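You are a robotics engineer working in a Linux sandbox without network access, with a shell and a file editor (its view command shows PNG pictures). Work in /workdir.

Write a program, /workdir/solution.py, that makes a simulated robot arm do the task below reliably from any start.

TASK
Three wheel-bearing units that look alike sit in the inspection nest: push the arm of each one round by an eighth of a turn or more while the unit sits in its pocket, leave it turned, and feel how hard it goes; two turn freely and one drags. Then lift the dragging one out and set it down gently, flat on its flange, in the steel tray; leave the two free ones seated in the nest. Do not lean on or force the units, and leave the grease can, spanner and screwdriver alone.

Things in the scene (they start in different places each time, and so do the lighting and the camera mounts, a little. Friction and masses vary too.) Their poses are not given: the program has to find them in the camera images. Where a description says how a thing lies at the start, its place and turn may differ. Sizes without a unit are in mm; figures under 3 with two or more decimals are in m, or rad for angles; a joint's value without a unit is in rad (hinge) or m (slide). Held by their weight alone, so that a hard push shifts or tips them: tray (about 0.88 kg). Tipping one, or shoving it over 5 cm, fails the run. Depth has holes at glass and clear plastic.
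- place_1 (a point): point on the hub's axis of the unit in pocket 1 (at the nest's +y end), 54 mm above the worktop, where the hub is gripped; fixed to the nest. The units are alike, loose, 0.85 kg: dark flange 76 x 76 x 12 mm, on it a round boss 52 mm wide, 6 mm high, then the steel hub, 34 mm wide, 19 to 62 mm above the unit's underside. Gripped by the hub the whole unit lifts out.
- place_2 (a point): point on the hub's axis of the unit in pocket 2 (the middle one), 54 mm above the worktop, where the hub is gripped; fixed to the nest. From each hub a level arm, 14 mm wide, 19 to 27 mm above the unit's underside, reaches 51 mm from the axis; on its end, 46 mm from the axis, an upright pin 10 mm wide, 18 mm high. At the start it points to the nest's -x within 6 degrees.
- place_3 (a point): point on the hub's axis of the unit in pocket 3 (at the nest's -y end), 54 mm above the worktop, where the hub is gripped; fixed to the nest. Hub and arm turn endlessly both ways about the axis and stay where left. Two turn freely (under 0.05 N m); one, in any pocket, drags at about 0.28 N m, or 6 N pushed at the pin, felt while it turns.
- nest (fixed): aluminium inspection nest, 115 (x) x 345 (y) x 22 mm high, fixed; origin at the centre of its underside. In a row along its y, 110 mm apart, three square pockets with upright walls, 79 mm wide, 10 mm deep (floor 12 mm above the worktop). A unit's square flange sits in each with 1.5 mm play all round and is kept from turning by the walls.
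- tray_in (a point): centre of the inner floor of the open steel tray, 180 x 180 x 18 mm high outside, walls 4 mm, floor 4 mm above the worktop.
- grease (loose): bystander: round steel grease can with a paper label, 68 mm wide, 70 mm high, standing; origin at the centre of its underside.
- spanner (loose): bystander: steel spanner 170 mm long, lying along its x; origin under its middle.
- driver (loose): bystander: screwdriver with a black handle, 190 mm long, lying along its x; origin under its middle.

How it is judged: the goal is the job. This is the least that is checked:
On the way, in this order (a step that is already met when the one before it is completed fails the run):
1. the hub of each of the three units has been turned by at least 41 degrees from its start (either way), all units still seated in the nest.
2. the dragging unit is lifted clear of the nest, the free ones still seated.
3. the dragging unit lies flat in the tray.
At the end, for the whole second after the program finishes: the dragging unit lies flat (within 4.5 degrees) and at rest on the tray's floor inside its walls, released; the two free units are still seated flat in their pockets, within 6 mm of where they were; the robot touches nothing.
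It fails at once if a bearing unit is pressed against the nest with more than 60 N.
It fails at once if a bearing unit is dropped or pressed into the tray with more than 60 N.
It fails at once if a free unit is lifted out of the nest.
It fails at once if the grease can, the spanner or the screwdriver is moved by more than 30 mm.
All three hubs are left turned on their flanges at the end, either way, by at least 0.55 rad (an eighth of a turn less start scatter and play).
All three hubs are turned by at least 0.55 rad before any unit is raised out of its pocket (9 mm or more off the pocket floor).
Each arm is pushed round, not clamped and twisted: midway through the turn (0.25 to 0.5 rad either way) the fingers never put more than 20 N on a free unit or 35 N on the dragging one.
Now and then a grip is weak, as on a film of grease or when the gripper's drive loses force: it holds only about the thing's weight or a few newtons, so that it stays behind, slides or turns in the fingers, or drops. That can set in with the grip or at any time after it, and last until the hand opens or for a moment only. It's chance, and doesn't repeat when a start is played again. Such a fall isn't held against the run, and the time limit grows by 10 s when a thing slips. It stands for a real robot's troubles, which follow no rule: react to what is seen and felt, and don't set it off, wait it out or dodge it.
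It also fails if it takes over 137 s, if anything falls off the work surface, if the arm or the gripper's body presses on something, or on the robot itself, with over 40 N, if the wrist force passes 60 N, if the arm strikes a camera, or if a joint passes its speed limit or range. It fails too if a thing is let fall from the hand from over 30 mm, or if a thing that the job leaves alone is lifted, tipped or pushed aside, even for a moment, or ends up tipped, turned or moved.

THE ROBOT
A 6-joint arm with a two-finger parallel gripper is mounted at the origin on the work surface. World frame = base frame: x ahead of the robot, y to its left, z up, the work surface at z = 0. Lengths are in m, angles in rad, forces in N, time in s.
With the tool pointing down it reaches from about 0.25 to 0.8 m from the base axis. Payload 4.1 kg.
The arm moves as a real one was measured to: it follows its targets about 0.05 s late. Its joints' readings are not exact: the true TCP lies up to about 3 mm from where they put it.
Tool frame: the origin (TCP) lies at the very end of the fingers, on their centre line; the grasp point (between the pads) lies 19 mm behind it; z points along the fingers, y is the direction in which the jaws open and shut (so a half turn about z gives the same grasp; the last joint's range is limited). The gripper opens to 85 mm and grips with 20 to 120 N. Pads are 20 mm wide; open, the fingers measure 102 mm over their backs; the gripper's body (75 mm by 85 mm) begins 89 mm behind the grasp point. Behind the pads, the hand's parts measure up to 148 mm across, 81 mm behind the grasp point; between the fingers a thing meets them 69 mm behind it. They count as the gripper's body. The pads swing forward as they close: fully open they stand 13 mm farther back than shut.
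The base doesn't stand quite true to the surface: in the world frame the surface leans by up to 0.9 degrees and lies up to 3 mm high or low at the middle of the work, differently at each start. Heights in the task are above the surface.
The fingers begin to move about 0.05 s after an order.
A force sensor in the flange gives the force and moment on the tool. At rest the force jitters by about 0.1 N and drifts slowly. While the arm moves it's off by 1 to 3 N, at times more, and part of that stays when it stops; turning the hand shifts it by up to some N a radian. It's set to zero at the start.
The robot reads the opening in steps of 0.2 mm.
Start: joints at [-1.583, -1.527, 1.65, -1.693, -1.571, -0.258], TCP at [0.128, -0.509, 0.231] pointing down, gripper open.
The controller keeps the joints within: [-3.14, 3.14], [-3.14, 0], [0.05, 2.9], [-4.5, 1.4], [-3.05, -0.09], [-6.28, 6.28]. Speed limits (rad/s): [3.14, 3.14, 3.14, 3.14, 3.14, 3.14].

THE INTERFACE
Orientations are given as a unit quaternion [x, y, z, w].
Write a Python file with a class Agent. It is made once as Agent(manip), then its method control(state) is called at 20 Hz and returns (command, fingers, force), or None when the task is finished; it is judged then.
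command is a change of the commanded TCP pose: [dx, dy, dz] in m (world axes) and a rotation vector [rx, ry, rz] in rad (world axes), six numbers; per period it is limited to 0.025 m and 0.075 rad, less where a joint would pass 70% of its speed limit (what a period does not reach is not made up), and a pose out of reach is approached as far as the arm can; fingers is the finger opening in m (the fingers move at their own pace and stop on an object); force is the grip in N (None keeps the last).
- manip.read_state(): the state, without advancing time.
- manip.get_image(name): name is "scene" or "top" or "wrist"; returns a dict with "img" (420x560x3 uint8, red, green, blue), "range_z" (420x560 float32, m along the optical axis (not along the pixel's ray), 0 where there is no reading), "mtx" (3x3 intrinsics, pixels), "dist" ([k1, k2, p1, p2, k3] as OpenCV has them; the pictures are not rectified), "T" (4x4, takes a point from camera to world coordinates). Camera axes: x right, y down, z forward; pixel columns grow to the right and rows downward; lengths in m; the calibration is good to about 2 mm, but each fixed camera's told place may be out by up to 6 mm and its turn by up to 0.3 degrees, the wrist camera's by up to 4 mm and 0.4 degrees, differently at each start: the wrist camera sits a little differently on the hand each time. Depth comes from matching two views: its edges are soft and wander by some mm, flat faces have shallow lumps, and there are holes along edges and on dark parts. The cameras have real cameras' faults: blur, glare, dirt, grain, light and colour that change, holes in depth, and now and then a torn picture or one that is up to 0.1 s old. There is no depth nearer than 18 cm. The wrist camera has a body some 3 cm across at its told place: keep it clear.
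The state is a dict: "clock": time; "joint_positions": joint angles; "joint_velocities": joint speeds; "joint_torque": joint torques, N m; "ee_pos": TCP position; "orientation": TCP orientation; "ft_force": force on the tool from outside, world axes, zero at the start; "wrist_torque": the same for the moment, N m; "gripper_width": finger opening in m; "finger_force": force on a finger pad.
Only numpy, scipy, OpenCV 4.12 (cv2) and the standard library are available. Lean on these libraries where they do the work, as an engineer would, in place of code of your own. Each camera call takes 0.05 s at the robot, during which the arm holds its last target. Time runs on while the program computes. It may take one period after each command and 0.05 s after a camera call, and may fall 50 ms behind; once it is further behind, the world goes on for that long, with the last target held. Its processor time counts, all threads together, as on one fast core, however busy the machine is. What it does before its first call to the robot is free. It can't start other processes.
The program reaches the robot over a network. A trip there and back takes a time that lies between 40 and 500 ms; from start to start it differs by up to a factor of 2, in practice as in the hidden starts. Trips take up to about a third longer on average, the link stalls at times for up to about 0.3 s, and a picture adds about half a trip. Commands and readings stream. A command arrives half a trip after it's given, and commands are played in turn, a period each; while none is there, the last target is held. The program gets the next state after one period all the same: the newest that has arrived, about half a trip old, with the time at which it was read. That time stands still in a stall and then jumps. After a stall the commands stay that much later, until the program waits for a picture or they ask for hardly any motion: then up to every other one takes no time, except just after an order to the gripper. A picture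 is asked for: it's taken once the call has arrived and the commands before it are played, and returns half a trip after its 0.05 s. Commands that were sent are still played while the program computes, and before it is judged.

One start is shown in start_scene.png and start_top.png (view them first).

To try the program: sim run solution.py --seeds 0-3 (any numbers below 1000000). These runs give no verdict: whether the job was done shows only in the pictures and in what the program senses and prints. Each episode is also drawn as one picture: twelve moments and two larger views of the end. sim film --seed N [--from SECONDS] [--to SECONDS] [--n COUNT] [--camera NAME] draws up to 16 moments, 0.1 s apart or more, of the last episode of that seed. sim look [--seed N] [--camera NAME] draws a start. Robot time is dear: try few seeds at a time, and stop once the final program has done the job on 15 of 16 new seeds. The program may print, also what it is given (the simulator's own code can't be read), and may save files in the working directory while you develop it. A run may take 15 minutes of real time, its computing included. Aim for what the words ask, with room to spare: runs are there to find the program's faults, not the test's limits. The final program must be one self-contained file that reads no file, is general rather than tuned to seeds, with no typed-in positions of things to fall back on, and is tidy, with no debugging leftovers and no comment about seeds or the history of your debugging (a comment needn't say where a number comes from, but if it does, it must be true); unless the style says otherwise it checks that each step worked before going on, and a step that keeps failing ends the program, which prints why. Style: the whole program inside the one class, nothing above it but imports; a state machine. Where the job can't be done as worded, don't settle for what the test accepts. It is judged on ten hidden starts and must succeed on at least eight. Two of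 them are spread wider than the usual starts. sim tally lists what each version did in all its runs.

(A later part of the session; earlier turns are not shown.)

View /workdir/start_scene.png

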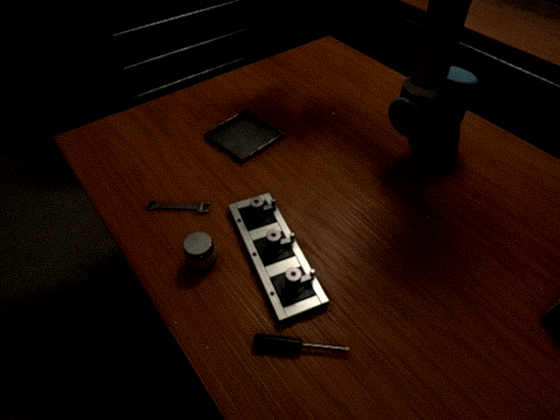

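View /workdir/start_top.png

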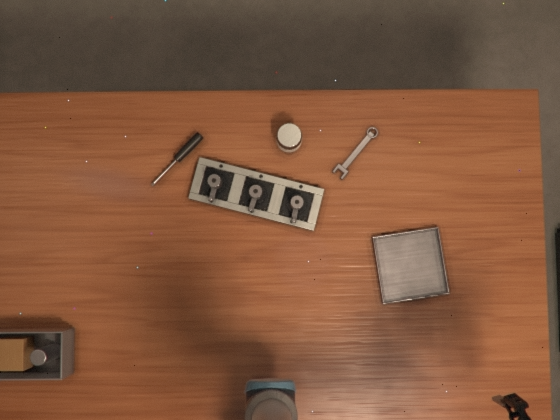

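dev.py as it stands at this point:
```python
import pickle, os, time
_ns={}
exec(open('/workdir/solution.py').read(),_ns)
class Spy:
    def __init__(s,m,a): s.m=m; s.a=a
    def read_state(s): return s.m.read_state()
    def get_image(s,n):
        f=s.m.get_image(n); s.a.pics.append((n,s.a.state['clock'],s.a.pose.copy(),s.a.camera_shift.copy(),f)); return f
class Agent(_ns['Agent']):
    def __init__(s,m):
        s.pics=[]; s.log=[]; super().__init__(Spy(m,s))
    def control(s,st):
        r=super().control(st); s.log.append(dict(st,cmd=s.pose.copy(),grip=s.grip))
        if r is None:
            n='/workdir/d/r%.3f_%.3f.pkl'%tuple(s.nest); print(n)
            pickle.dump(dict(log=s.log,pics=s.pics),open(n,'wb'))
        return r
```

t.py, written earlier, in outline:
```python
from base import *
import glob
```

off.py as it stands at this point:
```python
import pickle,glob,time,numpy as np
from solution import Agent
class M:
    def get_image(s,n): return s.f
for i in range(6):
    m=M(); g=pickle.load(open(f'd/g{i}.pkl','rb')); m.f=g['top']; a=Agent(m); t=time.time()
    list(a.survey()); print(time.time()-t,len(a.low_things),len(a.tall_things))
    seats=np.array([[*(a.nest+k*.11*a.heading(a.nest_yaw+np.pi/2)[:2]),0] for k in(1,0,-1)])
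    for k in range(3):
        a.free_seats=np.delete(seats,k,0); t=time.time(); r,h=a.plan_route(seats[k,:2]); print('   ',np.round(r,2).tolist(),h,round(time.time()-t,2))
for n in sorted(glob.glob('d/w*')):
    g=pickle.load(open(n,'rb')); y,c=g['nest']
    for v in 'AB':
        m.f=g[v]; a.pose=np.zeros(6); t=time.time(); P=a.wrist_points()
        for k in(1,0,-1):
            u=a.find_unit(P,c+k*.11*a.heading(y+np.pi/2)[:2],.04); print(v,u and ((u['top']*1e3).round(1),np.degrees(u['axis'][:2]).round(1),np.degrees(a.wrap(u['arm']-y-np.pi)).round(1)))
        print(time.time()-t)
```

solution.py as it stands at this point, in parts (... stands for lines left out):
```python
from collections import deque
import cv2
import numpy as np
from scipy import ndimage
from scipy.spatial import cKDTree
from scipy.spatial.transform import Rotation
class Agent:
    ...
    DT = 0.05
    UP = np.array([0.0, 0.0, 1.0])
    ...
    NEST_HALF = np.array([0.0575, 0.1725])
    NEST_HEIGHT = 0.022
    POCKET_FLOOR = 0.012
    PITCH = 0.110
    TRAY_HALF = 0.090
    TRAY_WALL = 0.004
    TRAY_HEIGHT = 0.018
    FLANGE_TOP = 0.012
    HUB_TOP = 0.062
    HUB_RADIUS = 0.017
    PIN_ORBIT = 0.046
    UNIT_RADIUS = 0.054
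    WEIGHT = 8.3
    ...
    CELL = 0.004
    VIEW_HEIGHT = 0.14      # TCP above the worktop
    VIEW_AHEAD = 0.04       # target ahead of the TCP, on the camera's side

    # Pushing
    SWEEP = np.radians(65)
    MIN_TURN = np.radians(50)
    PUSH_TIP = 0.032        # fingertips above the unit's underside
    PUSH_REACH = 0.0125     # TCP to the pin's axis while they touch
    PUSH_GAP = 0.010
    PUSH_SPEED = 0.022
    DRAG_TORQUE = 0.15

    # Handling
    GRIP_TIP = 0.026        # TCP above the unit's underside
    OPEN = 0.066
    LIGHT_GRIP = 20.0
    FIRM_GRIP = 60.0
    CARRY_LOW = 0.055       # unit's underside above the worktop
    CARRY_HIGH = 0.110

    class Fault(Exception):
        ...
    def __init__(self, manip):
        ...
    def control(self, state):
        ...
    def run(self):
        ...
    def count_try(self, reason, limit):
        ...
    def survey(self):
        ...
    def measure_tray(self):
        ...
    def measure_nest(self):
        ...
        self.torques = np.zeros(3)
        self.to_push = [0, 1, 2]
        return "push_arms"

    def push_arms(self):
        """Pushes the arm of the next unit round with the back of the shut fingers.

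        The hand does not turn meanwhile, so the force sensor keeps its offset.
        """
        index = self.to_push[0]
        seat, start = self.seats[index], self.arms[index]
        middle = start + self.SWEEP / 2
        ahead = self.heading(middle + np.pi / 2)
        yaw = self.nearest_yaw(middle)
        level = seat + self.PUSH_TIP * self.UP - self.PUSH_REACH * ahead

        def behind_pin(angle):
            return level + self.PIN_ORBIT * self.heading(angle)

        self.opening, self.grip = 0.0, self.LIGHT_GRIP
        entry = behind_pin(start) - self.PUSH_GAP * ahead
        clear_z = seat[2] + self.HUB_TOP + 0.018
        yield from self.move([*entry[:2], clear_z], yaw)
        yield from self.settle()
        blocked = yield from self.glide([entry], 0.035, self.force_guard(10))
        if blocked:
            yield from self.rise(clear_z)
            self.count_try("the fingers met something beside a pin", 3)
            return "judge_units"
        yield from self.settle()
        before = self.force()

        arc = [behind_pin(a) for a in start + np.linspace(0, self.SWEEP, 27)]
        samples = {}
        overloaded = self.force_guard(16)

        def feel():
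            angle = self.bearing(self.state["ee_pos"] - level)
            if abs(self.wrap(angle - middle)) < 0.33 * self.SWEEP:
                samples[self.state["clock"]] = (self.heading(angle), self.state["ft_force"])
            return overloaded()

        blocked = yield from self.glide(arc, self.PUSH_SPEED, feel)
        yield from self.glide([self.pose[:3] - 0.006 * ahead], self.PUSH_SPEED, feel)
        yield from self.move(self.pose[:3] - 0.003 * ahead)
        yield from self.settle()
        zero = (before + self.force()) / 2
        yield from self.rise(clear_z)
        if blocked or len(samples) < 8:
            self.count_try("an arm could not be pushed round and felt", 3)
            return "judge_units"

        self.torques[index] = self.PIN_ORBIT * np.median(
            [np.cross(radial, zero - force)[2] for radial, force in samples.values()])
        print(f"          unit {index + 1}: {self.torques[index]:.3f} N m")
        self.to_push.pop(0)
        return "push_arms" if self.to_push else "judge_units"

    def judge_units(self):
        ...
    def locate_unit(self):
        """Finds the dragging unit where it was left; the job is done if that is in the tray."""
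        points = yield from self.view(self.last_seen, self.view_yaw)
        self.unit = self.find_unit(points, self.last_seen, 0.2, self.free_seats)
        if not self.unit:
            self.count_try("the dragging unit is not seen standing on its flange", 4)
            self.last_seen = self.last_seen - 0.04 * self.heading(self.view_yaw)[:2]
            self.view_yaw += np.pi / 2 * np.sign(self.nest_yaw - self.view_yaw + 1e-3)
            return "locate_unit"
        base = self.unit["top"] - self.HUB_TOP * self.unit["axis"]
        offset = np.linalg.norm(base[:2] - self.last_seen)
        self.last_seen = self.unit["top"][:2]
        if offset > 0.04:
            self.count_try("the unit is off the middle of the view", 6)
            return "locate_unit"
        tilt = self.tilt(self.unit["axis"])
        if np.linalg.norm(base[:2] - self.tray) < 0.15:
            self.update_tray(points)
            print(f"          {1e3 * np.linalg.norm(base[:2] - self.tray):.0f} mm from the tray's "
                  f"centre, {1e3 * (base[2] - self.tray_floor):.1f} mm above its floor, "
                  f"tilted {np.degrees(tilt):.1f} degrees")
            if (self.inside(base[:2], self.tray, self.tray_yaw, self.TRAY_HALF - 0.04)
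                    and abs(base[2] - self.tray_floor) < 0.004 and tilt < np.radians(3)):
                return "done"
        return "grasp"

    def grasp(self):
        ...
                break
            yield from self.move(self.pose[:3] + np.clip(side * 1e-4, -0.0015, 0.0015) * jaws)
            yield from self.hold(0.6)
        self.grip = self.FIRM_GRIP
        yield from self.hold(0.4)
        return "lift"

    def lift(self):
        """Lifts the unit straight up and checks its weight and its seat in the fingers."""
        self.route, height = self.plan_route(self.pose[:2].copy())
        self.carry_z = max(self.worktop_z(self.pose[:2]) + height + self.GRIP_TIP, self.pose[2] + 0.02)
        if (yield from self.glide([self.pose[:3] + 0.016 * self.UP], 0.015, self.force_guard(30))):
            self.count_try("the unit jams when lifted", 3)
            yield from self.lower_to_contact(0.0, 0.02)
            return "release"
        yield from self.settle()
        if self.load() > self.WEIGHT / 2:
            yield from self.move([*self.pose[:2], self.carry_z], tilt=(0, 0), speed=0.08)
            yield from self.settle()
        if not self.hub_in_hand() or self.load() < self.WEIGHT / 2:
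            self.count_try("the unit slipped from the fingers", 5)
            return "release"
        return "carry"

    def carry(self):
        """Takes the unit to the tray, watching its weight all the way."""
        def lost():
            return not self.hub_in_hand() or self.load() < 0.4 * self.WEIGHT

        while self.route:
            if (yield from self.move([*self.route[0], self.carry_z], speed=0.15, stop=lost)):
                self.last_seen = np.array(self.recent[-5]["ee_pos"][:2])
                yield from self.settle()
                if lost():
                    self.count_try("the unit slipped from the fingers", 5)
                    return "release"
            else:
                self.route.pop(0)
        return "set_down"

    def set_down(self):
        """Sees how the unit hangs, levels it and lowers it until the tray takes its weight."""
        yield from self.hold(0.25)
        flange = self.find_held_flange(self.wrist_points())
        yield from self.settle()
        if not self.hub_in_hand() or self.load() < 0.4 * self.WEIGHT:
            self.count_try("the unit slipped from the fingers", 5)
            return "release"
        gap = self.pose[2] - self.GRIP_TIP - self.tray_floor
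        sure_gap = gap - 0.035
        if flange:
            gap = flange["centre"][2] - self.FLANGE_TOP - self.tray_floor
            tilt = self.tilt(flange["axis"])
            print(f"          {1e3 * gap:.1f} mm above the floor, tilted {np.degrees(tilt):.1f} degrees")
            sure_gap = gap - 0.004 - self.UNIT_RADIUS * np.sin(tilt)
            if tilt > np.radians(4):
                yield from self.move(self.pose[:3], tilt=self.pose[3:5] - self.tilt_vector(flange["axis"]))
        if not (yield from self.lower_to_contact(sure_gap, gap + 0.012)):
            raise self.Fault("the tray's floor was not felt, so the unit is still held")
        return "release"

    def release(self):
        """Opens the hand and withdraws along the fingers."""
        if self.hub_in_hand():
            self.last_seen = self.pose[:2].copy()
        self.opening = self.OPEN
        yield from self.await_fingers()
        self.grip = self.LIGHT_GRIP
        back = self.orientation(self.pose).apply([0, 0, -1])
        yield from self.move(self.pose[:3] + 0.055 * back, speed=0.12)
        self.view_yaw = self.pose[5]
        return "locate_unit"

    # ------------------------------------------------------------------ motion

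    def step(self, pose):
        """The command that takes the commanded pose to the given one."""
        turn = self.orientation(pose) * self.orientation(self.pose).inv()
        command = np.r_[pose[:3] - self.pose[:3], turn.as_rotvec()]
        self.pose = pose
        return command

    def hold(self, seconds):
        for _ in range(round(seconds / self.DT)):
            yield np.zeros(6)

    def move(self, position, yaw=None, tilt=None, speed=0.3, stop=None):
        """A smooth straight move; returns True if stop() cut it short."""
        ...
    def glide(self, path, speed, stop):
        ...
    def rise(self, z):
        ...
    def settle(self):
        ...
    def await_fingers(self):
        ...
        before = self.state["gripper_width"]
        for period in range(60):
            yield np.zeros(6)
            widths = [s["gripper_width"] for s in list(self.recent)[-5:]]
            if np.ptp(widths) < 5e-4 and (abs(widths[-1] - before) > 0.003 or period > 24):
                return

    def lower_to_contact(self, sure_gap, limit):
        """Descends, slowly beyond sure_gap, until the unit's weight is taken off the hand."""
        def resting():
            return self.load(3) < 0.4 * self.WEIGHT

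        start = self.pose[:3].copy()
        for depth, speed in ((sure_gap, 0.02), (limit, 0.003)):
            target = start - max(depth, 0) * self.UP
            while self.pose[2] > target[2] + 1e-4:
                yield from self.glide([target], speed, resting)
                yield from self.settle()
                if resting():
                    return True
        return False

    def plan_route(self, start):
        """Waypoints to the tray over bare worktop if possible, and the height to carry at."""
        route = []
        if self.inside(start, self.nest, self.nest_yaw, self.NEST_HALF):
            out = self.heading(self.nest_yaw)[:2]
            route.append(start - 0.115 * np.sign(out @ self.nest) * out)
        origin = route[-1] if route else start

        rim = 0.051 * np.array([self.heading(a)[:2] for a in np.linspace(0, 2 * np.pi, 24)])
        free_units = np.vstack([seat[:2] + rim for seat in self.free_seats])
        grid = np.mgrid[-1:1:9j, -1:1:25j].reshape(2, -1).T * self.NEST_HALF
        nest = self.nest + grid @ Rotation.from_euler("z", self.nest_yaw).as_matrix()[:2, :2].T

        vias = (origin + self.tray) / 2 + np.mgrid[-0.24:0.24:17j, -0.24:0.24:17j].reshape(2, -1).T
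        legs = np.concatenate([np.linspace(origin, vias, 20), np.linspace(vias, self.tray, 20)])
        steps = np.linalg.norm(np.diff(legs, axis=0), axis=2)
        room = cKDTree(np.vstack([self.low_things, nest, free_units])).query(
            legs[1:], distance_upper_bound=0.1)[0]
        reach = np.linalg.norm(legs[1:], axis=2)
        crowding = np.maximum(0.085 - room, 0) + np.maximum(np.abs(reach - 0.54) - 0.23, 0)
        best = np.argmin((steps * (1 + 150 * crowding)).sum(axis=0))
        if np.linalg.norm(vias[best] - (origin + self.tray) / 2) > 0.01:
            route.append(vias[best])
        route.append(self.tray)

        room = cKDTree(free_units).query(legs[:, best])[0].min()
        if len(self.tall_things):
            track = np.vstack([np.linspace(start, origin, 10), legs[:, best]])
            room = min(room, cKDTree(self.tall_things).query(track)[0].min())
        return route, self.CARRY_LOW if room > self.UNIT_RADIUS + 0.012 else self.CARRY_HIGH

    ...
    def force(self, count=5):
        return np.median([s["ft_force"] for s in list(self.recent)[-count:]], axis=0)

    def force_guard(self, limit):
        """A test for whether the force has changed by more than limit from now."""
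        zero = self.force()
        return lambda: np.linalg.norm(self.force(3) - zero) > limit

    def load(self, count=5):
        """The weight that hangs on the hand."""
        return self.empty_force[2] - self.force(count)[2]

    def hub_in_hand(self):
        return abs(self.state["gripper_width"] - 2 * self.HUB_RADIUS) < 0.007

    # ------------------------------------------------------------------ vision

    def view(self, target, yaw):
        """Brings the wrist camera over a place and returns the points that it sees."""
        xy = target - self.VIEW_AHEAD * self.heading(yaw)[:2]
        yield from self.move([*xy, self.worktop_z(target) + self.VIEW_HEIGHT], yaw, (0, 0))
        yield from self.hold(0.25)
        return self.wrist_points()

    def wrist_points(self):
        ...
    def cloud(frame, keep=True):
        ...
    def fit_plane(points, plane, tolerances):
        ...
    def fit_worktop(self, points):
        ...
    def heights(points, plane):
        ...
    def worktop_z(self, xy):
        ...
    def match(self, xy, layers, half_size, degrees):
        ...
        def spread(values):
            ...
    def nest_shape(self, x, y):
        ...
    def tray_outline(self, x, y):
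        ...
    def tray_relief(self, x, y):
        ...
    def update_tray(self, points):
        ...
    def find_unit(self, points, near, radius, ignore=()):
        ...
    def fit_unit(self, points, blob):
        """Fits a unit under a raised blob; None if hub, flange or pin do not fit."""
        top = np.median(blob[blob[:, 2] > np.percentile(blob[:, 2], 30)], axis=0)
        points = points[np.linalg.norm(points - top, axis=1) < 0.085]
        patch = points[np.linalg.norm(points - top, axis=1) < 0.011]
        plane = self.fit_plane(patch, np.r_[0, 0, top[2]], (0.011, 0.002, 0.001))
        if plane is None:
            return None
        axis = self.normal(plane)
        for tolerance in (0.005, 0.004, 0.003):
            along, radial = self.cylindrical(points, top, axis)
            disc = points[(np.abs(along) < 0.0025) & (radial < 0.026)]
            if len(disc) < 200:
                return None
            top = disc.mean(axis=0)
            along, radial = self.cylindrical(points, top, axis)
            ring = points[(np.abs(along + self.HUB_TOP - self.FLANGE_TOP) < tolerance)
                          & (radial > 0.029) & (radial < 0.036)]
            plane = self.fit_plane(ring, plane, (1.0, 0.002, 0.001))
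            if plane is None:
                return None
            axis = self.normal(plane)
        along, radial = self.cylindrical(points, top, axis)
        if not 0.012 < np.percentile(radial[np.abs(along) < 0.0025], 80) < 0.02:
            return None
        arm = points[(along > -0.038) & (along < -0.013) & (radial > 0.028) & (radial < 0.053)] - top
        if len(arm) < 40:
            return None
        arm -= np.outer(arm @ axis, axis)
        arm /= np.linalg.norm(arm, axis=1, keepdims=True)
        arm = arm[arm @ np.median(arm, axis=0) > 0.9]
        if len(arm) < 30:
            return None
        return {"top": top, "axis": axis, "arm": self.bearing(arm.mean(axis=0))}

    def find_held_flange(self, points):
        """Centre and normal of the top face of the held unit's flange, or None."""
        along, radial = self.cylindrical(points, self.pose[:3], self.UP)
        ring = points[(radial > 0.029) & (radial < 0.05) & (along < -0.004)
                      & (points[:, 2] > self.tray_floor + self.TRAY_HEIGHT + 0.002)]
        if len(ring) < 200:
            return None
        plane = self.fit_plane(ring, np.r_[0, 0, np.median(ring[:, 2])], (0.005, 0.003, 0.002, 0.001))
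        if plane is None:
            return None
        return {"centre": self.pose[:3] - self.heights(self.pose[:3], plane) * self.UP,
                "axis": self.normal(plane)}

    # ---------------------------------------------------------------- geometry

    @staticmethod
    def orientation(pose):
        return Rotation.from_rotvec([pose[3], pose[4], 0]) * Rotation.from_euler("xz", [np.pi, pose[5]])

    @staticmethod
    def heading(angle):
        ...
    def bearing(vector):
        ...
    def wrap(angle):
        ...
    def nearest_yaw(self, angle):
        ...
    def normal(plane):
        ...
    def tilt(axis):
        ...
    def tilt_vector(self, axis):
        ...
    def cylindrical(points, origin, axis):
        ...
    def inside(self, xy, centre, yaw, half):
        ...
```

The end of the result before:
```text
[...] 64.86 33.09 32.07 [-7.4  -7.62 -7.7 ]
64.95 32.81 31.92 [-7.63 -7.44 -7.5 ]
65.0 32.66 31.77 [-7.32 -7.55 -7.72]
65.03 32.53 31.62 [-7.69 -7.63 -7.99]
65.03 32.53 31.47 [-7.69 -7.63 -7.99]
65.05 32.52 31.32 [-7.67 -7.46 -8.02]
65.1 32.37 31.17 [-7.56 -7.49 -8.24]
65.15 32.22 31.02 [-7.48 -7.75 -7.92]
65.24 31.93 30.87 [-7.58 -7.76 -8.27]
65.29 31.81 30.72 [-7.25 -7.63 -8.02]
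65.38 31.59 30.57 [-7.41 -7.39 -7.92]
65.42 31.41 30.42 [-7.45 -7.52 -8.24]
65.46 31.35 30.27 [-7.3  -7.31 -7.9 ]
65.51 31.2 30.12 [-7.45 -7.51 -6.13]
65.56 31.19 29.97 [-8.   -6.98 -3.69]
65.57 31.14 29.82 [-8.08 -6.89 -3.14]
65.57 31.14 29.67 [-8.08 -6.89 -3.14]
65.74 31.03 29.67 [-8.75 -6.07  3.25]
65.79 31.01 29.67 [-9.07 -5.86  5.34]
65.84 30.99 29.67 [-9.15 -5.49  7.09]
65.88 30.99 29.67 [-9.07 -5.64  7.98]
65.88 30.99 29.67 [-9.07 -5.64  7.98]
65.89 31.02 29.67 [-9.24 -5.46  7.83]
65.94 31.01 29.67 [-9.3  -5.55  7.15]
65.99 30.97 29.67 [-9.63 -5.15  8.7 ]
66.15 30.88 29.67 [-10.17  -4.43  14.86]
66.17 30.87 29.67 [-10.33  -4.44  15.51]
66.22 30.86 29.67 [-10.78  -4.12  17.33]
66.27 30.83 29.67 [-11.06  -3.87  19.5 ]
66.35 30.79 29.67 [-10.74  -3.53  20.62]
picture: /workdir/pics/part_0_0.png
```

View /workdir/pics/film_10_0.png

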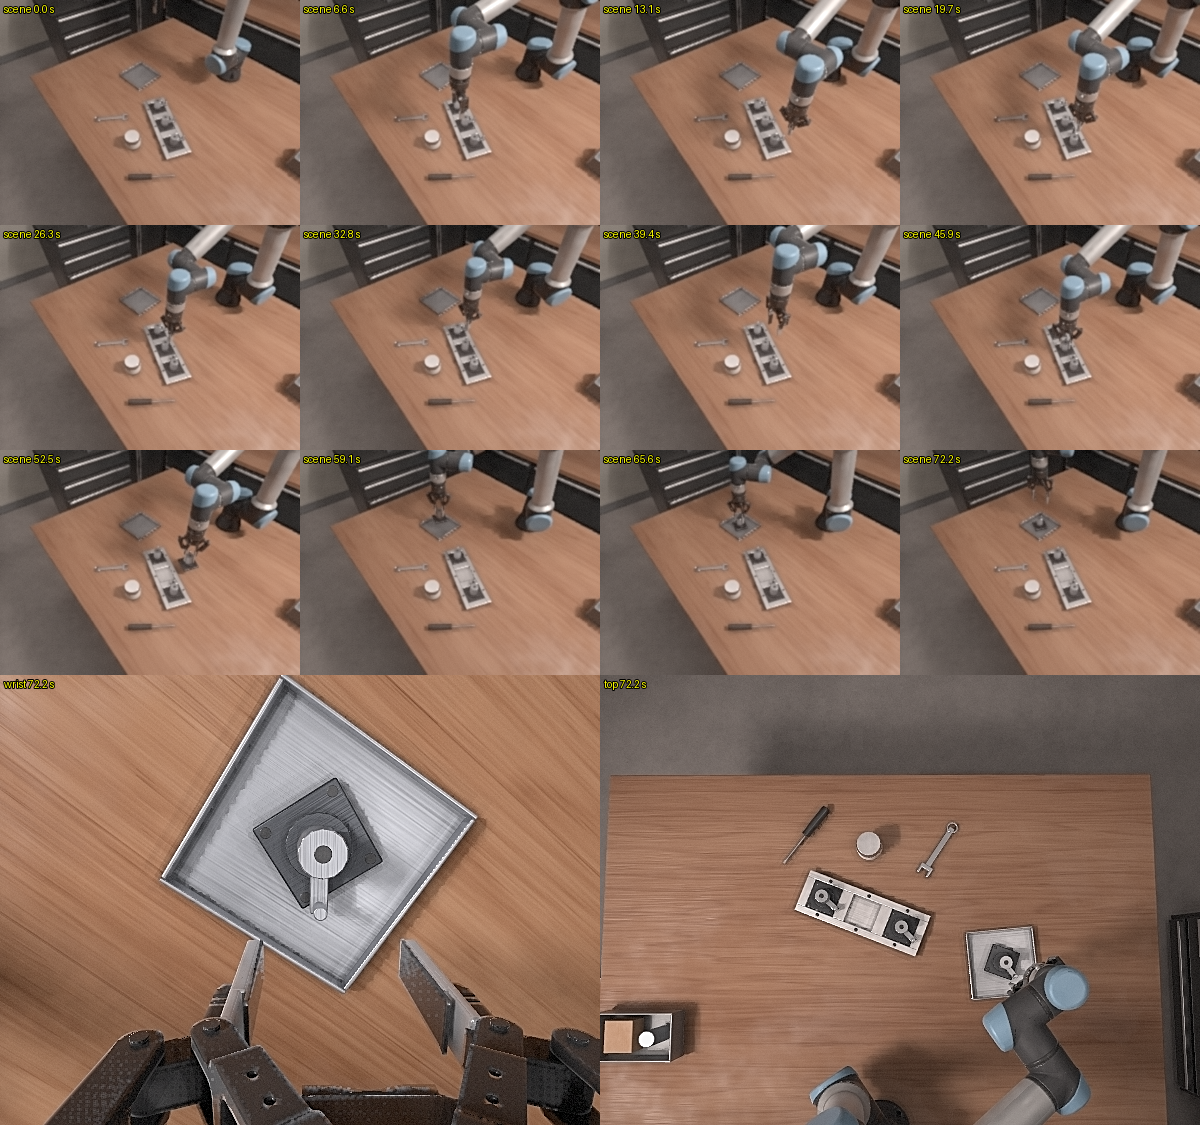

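```bash
cd /workdir; python3 - <<'E'
s=open('solution.py').read()
def rep(a,b):
    global s
    assert s.count(a)==1,a
    s=s.replace(a,b)
rep('''    PUSH_GAP = 0.010
''','''    PUSH_GAP = 0.010
    PUSH_SLIDE = 0.0055
''')
rep('''        The hand does not turn meanwhile, so the force sensor keeps its offset.
''','''        The hand does not turn meanwhile, so the force sensor keeps its offset. In the
        first half it slides outward along the pin, so that friction helps the turn
        instead of pressing the unit sideways.
''')
rep('''            return level + self.PIN_ORBIT * self.heading(angle)
''','''            slide = np.interp(angle, [start, middle], [-0.5, 0.5]) * self.PUSH_SLIDE
            return level + self.PIN_ORBIT * self.heading(angle) + slide * self.heading(middle)
''')
rep("self.force_guard(16)","self.force_guard(18)")
a=s.index("    def lift(self):"); b=s.index("    def release(self):")
s=s[:a]+'''    def lift(self):
        """Lifts the unit straight up and checks its weight and its seat in the fingers."""
        start = self.pose[:3].copy()
        self.route, height = self.plan_route(start[:2])
        self.carry_z = max(self.worktop_z(start[:2]) + height + self.GRIP_TIP, start[2] + 0.02)
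        if (yield from self.glide([start + 0.016 * self.UP], 0.015, self.force_guard(30))):
            self.count_try("the unit jams when lifted", 3)
            yield from self.move(start, speed=0.02)
            return "release"
        yield from self.settle()
        if not self.lost():
            yield from self.move([*start[:2], self.carry_z], tilt=(0, 0), speed=0.08)
            hang = yield from self.measure_hang()
        if self.lost():
            self.count_try("the unit slipped from the fingers", 5)
            return "release"
        if hang and hang["drop"] > self.GRIP_TIP + 0.012:
            self.count_try("the unit has slid down in the fingers", 4)
            self.landing_z = start[2] - self.GRIP_TIP
            return "set_down"
        return "carry"

    def carry(self):
        """Takes the unit to the tray, watching its weight all the way."""
        while self.route:
            stopped = yield from self.move([*self.route[0], self.carry_z], speed=0.15, stop=self.lost)
            self.last_seen = np.array(self.recent[-5]["ee_pos"][:2])
            if not stopped:
                self.route.pop(0)
                continue
            yield from self.settle()
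            if self.lost():
                self.count_try("the unit slipped from the fingers", 5)
                return "release"
        self.landing_z = self.tray_floor
        return "set_down"

    def set_down(self):
        """Levels the unit and lowers it in stages, by eye, and the last bit by feel.

        The grip is light, so that an early touch makes the fingers slide, not press.
        """
        self.grip = self.LIGHT_GRIP
        hang = yield from self.measure_hang()
        if self.lost():
            return "release"
        if hang is None:
            gap = self.pose[2] - self.GRIP_TIP - self.landing_z
            free_gap = gap - (self.HUB_TOP - self.GRIP_TIP)
        else:
            gap = self.pose[2] - hang["drop"] - self.landing_z
            tilt = self.tilt(hang["axis"])
            free_gap = gap - 0.003 - self.UNIT_RADIUS * np.sin(tilt)
            print(f"          {1e3 * gap:.1f} mm to go, tilted {np.degrees(tilt):.1f} degrees")
            if np.radians(4) < tilt < np.radians(30) and not self.pose[3:5].any():
                yield from self.move(self.pose[:3], tilt=-self.tilt_vector(hang["axis"]))
                return "set_down"
            if free_gap > 0.025:
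                stage = self.pose[:3] - (free_gap - 0.013) * self.UP
                yield from self.glide([stage], 0.025, self.lost)
                return "set_down"

        start = self.pose[:3].copy()
        for depth, speed in ((free_gap, 0.012), (gap + 0.012, 0.002)):
            while start[2] - self.pose[2] < depth - 1e-4:
                yield from self.glide([start - depth * self.UP], speed, lambda: self.lost(3))
                if self.lost(3):
                    touch = self.state["ee_pos"][2]
                    yield from self.move([*start[:2], max(touch - 0.0003, self.pose[2])])
                yield from self.hold(0.2)
                yield from self.settle()
                if self.lost():
                    return "release"
        raise self.Fault("no ground was felt under the unit, so it is still held")

'''+s[b:]
a=s.index("    def lower_to_contact("); b=s.index("    def plan_route(")
s=s[:a]+s[b:]
rep('''    def load(self, count=5):
        """The weight that hangs on the hand."""
        return self.empty_force[2] - self.force(count)[2]
''','''    def lost(self, count=5):
        """Whether the hand no longer carries the unit: it has gone, or it rests on something."""
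        load = self.empty_force[2] - self.force(count)[2]
        return not self.hub_in_hand() or load < 0.45 * self.WEIGHT
''')
a=s.index("    def find_held_flange("); b=s.index("    # ---------------------------------------------------------------- geometry")
s=s[:a]+'''    def measure_hang(self):
        """How far the held unit's underside is below the TCP, and its axis; None if unseen."""
        yield from self.hold(0.25)
        points = self.wrist_points()
        yield from self.settle()
        along, radial = self.cylindrical(points, self.pose[:3], self.UP)
        ring = points[(radial > 0.028) & (radial < 0.04) & (along < -0.002) & (along > -0.055)]
        if len(ring) < 200:
            return None
        plane = self.fit_plane(ring, np.r_[0, 0, np.median(ring[:, 2])], (0.005, 0.003, 0.002, 0.001))
        if plane is None or np.mean(np.abs(self.heights(ring, plane)) < 0.0015) < 0.4:
            return None
        return {"drop": self.heights(self.pose[:3], plane) + self.FLANGE_TOP, "axis": self.normal(plane)}

'''+s[b:]
rep('''        xy = target - self.VIEW_AHEAD * self.heading(yaw)[:2]
''','''        xy = target - self.VIEW_AHEAD * self.heading(yaw)[:2]
        xy *= np.clip(np.linalg.norm(xy), *self.REACH) / np.linalg.norm(xy)
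''')
rep('''    UP = np''','''    REACH = (0.27, 0.77)
    UP = np''')
open('solution.py','w').write(s)
E
sim run dev.py --seeds 0-3
cat > q.py <<'E'
import sys,pickle,glob,os
from t import plot,np
S=[]
for n in sorted(glob.glob('d/r*'),key=os.path.getmtime)[-int(sys.argv[1]):]:
    L=pickle.load(open(n,'rb'))['log']; t=[l['clock'] for l in L]; S.append((t,[l['ft_force'] for l in L],n))
plot(S,'a.png',W=1800)
E
python3 q.py 4
```

View /workdir/a.png

```text
seed 0: ran (75.3 s, 0.5 s of it while the program computed)
  peaks (forces smoothed over 0.04 s; joint_speed as a share of its limit): {'wrist_N': 9.47, 'joint_speed': 0.45}
  printed:
       0.0 s  survey
              nest [0.57  0.053] (0.76), tray [ 0.434 -0.323] (0.79)
       0.0 s  measure_tray
              tray [ 0.43  -0.322] (0.87)
       3.0 s  measure_nest
      10.2 s  push_arms
              unit 1: 0.039 N m
      19.6 s  push_arms
              unit 2: 0.291 N m
      28.2 s  push_arms
              unit 3: 0.054 N m
      36.9 s  judge_units
              arms turned by [65. 63. 65.] degrees
              unit 2 drags
      38.3 s  locate_unit
      40.5 s  grasp
      46.4 s  lift
      51.9 s  carry
      58.2 s  set_down
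              53.1 mm to go, tilted 0.9 degrees
      62.1 s  set_down
              16.8 mm to go, tilted 0.9 degrees
      70.2 s  release
      71.9 s  locate_unit
              tray [ 0.426 -0.322] (0.66)
              3 mm from the tray's centre, -0.0 mm above its floor, tilted 1.0 degrees
    Done: the dragging unit lies flat in the tray.
    /workdir/d/r0.562_0.046.pkl
seed 1: ran (77.12 s, 0.61 s of it while the program computed)
  peaks (forces smoothed over 0.04 s; joint_speed as a share of its limit): {'wrist_N': 9.51, 'joint_speed': 0.43}
  printed:
       0.0 s  survey
              nest [0.609 0.188] (0.83), tray [ 0.629 -0.316] (0.76)
       0.0 s  measure_tray
              tray [ 0.633 -0.325] (0.86)
       4.0 s  measure_nest
      11.5 s  push_arms
              unit 1: 0.297 N m
      20.6 s  push_arms
              unit 2: 0.038 N m
      29.0 s  push_arms
              unit 3: 0.040 N m
      37.3 s  judge_units
              arms turned by [62. 64. 64.] degrees
              unit 1 drags
      38.6 s  locate_unit
      40.8 s  grasp
      46.5 s  lift
      52.0 s  carry
      60.3 s  set_down
              49.2 mm to go, tilted 1.1 degrees
      64.1 s  set_down
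              17.0 mm to go, tilted 1.0 degrees
      72.4 s  release
      74.0 s  locate_unit
              tray [ 0.629 -0.329] (0.64)
              5 mm from the tray's centre, -0.1 mm above its floor, tilted 1.2 degrees
    Done: the dragging unit lies flat in the tray.
    /workdir/d/r0.615_0.176.pkl
seed 2: ran (76.28 s, 0.47 s of it while the program computed)
  peaks (forces smoothed over 0.04 s; joint_speed as a share of its limit): {'wrist_N': 9.17, 'joint_speed': 0.44}
  printed:
       0.0 s  survey
              nest [0.612 0.119] (0.80), tray [ 0.508 -0.265] (0.77)
       0.0 s  measure_tray
              tray [ 0.5   -0.261] (0.88)
       3.6 s  measure_nest
      10.8 s  push_arms
              unit 1: 0.290 N m
      20.6 s  push_arms
              unit 2: 0.045 N m
      29.0 s  push_arms
              unit 3: 0.031 N m
      37.6 s  judge_units
              arms turned by [62. 64. 64.] degrees
              unit 1 drags
      39.0 s  locate_unit
      41.4 s  grasp
      47.5 s  lift
      53.1 s  carry
      59.5 s  set_down
              55.8 mm to go, tilted 0.5 degrees
      63.6 s  set_down
              16.5 mm to go, tilted 0.4 degrees
      71.3 s  release
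      73.0 s  locate_unit
              tray [ 0.5   -0.264] (0.64)
              5 mm from the tray's centre, 0.3 mm above its floor, tilted 0.6 degrees
    Done: the dragging unit lies flat in the tray.
    /workdir/d/r0.603_0.115.pkl
seed 3: ran (71.65 s, 0.58 s of it while the program computed)
  peaks (forces smoothed over 0.04 s; joint_speed as a share of its limit): {'wrist_N': 9.36, 'joint_speed': 0.44}
  printed:
       0.0 s  survey
              nest [0.573 0.12 ] (0.90), tray [ 0.537 -0.296] (0.78)
       0.0 s  measure_tray
              tray [ 0.537 -0.29 ] (0.89)
       3.5 s  measure_nest
      10.4 s  push_arms
              unit 1: 0.050 N m
      19.4 s  push_arms
              unit 2: 0.295 N m
      27.4 s  push_arms
              unit 3: 0.051 N m
      35.5 s  judge_units
              arms turned by [64. 62. 64.] degrees
              unit 2 drags
      36.8 s  locate_unit
      39.1 s  grasp
      44.4 s  lift
      49.9 s  carry
      55.5 s  set_down
              51.6 mm to go, tilted 0.2 degrees
      59.2 s  set_down
              16.2 mm to go, tilted 0.2 degrees
      67.0 s  release
      68.6 s  locate_unit
              tray [ 0.533 -0.29 ] (0.66)
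              4 mm from the tray's centre, -0.1 mm above its floor, tilted 0.5 degrees
    Done: the dragging unit lies flat in the tray.
    /workdir/d/r0.573_0.120.pkl
seed 0 drawn, picture: /workdir/pics/film_14_0.png
seed 1 drawn, picture: /workdir/pics/film_14_1.png
seed 2 drawn, picture: /workdir/pics/film_14_2.png
seed 3 drawn, picture: /workdir/pics/film_14_3.png
4 run
```

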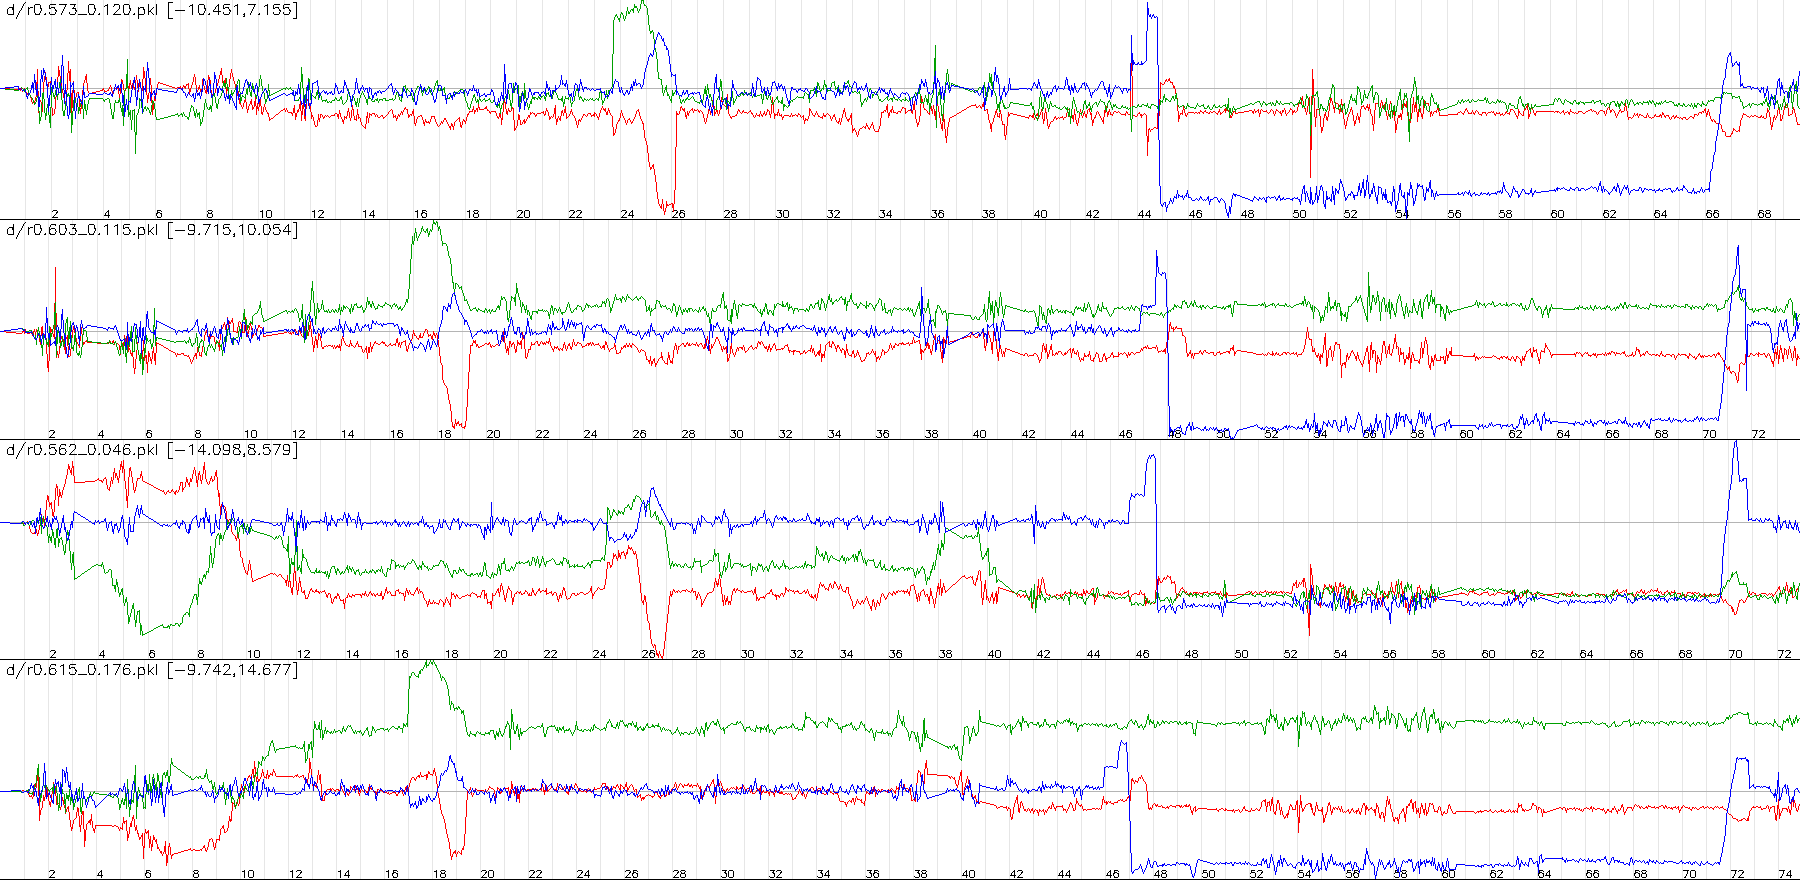

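```bash
cd /workdir; python3 - <<'E'
s=open('solution.py').read()
def rep(a,b):
    global s
    assert s.count(a)==1,a
    s=s.replace(a,b)
rep("OPEN = 0.066","OPEN = 0.056")
rep('''            self.last_seen = self.last_seen - 0.04 * self.heading(self.view_yaw)[:2]
            self.view_yaw += np.pi / 2 * np.sign(self.nest_yaw - self.view_yaw + 1e-3)
''','''            self.view_yaw -= np.copysign(np.pi, self.view_yaw)
''')
rep('''        offset = np.linalg.norm(base[:2] - self.last_seen)
        self.last_seen = self.unit["top"][:2]
        if offset > 0.04:''','''        offset = np.linalg.norm(self.unit["top"][:2] - self.last_seen)
        self.last_seen = self.unit["top"][:2]
        if offset > 0.03:''')
rep('''        self.carry_z = max(self.worktop_z(start[:2]) + height + self.GRIP_TIP, start[2] + 0.02)
''','''        ground = max(self.worktop_z(start[:2]), self.tray_floor - self.TRAY_WALL)
        self.carry_z = max(ground + height + self.GRIP_TIP, start[2] + 0.02)
''')
rep("self.GRIP_TIP + 0.012:","self.GRIP_TIP + 0.008:")
rep('''            self.landing_z = start[2] - self.GRIP_TIP
''','''            # Back where it stood; the pocket's rim is the first thing it could touch.
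            self.landing_z = start[2] - self.GRIP_TIP + self.NEST_HEIGHT - self.POCKET_FLOOR
''')
rep("(gap + 0.012, 0.002)","(gap + 0.018, 0.002)")
rep('''        """Brings the wrist camera over a place and returns the points that it sees."""
        xy = target - self.VIEW_AHEAD * self.heading(yaw)[:2]
''','''        """Brings the wrist camera over a place and returns the points that it sees.

        Each failed step shifts the viewpoint a little, which moves glare and holes.
        """
        ahead = self.VIEW_AHEAD + 0.012 * (sum(self.tries.values()) % 3)
        xy = target - ahead * self.heading(yaw)[:2]
''')
rep('''            top = disc.mean(axis=0)
''','''            # The middle of the outline is not pulled aside by holes in the depth.
            top = disc.mean(axis=0)
            outline = cv2.moments(cv2.convexHull((1e3 * (disc - top)[:, :2]).astype(np.float32)))
            shift = 1e-3 * np.array([outline["m10"], outline["m01"]]) / outline["m00"]
            top += np.r_[shift, -(shift @ axis[:2]) / axis[2]]
''')
open('solution.py','w').write(s)
E
python3 off.py | tail -24
cat > inj.py <<'E'
exec(open('/workdir/dev.py').read())
_A=Agent
class Agent(_A):
    fired=0; left=0; n=0
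    def control(s,st):
        r=super().control(st)
        if r is None: return r
        if s.left==0 and s.grip>50 and hasattr(s,'route') and s.fired<len(MODES) and s.hub_in_hand():
            m=MODES[s.fired]; p=s.pose[:3]; up=abs(p[2]-s.carry_z)<1e-4
            d=np.linalg.norm(p[:2]-s.unit['top'][:2])
            go={'edge':up and d>.055,'table':up and d>.17,'rim':up and s.inside(p[:2],s.tray,s.tray_yaw,.105),'pocket':up and d>.012,'slide':p[2]>s.carry_z-.02}[m]
            if go: s.fired+=1; s.left=1 if m=='slide' else 6; s.w=.0355 if m=='slide' else .042; print('   INJECT',m,st['clock'])
        if s.left>0: s.left-=1; return r[0],s.w,r[2]
        return r
import numpy as np
E
(cat inj.py; echo "MODES=['edge','rim']") > i1.py; (cat inj.py; echo "MODES=['slide','pocket']") > i2.py
sim run i1.py --seeds 4; sim run i2.py --seeds 5
```

```text
A (array([600.4, 149.5,  78.9]), array([ 0.4, -1.2]), np.float64(5.1))
A (array([560.1,  47.9,  77.5]), array([ 0.3, -0.8]), np.float64(-3.1))
A (array([519.9, -53.9,  76.1]), array([ 0.2, -0.6]), np.float64(-1.5))
0.11762237548828125
B (array([603.7, 146.2,  78.1]), array([ 0.3, -0.1]), np.float64(4.1))
B (array([563.4,  44.6,  78. ]), array([ 0.2, -0.1]), np.float64(-3.5))
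B (array([523.5, -56.8,  78. ]), array([0.2, 0. ]), np.float64(-0.6))
0.12230706214904785
A (array([589.9, 224.2,  73.6]), array([ 0.2, -0.6]), np.float64(-1.3))
A (array([600.3, 114.8,  72.7]), array([ 0.2, -0.4]), np.float64(1.1))
A (array([610.3,   5.6,  71.7]), array([ 0.1, -0.3]), np.float64(3.4))
0.11507654190063477
B (array([596.1, 224.3,  74.5]), array([ 0.2, -0.7]), np.float64(-0.6))
B (array([606.2, 114.8,  73.2]), array([ 0.1, -0.8]), np.float64(2.1))
B (array([616.2,   5.5,  71.7]), array([ 0. , -0.6]), np.float64(4.1))
0.11871671676635742
A (array([613.4, 289.3,  73.5]), array([ 1.1, -0.2]), np.float64(-2.7))
A (array([613.1, 180.2,  73.4]), array([ 1. , -0.1]), np.float64(-4.7))
A (array([612.9,  70.8,  73.3]), array([1., 0.]), np.float64(-2.4))
0.11657404899597168
B (array([616.7, 280.6,  73.4]), array([0.6, 0.2]), np.float64(-2.0))
B (array([616.5, 171. ,  73.9]), array([0.9, 0.3]), np.float64(-4.5))
B (array([616.2,  62.1,  74.4]), array([0.9, 0.4]), np.float64(-2.5))
0.10818266868591309
seed 4: ran (99.97 s, 0.53 s of it while the program computed)
  peaks (forces smoothed over 0.04 s; joint_speed as a share of its limit): {'wrist_N': 13.28, 'joint_speed': 0.44}
  printed:
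       0.0 s  survey
              nest [0.496 0.157] (0.93), tray [ 0.464 -0.287] (0.79)
       0.0 s  measure_tray
              tray [ 0.468 -0.283] (0.84)
       3.2 s  measure_nest
      10.2 s  push_arms
              unit 1: 0.049 N m
      18.7 s  push_arms
              unit 2: 0.287 N m
      26.6 s  push_arms
              unit 3: 0.041 N m
      34.5 s  judge_units
              arms turned by [64. 63. 66.] degrees
              unit 2 drags
      35.8 s  locate_unit
      37.7 s  grasp
      43.0 s  lift
      48.2 s  carry
       INJECT edge 48.8333
              the unit slipped from the fingers: trying again
      49.9 s  release
      51.5 s  locate_unit
              the unit is off the middle of the view: trying again
      52.5 s  locate_unit
      53.9 s  grasp
      59.1 s  lift
      64.8 s  carry
       INJECT rim 68.3833
              the unit slipped from the fingers: trying again
      69.4 s  release
      71.0 s  locate_unit
              the unit is off the middle of the view: trying again
      72.0 s  locate_unit
              tray [ 0.468 -0.287] (0.68)
              71 mm from the tray's centre, 8.5 mm above its floor, tilted 12.2 degrees
      73.5 s  grasp
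      78.7 s  lift
      84.1 s  carry
      84.8 s  set_down
              50.1 mm to go, tilted 0.2 degrees
      88.3 s  set_down
              16.1 mm to go, tilted 0.2 degrees
      95.6 s  release
      97.0 s  locate_unit
              tray [ 0.468 -0.286] (0.64)
              1 mm from the tray's centre, -0.2 mm above its floor, tilted 0.8 degrees
    Done: the dragging unit lies flat in the tray.
    /workdir/d/r0.496_0.156.pkl
seed 4 drawn, picture: /workdir/pics/film_15_4.png
1 run
seed 5: ran (122.09 s, 0.47 s of it while the program computed)
  peaks (forces smoothed over 0.04 s; joint_speed as a share of its limit): {'wrist_N': 40.85, 'joint_speed': 0.44}
  printed:
       0.0 s  survey
              nest [0.599 0.13 ] (0.83), tray [ 0.463 -0.374] (0.76)
       0.0 s  measure_tray
              tray [ 0.459 -0.372] (0.87)
       3.0 s  measure_nest
      10.8 s  push_arms
              unit 1: 0.281 N m
      20.3 s  push_arms
              unit 2: 0.055 N m
      28.7 s  push_arms
              unit 3: 0.043 N m
      37.1 s  judge_units
              arms turned by [64. 65. 64.] degrees
              unit 1 drags
      38.4 s  locate_unit
      40.7 s  grasp
      46.4 s  lift
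       INJECT slide 49.1667
              the unit has slid down in the fingers: trying again
      52.1 s  set_down
              20.5 mm to go, tilted 0.7 degrees
      65.3 s  release
      66.9 s  locate_unit
      67.8 s  grasp
      73.6 s  lift
      79.2 s  carry
       INJECT pocket 79.4167
              the unit slipped from the fingers: trying again
      81.5 s  release
      83.3 s  locate_unit
              the unit is off the middle of the view: trying again
      84.4 s  locate_unit
      85.8 s  grasp
      91.5 s  lift
      97.0 s  carry
     104.7 s  set_down
              57.7 mm to go, tilted 0.7 degrees
     109.0 s  set_down
              16.5 mm to go, tilted 0.9 degrees
     117.2 s  release
     118.7 s  locate_unit
              tray [ 0.459 -0.372] (0.65)
              1 mm from the tray's centre, 0.1 mm above its floor, tilted 1.0 degrees
    Done: the dragging unit lies flat in the tray.
    /workdir/d/r0.601_0.126.pkl
seed 5 drawn, picture: /workdir/pics/film_16_5.png
1 run
```

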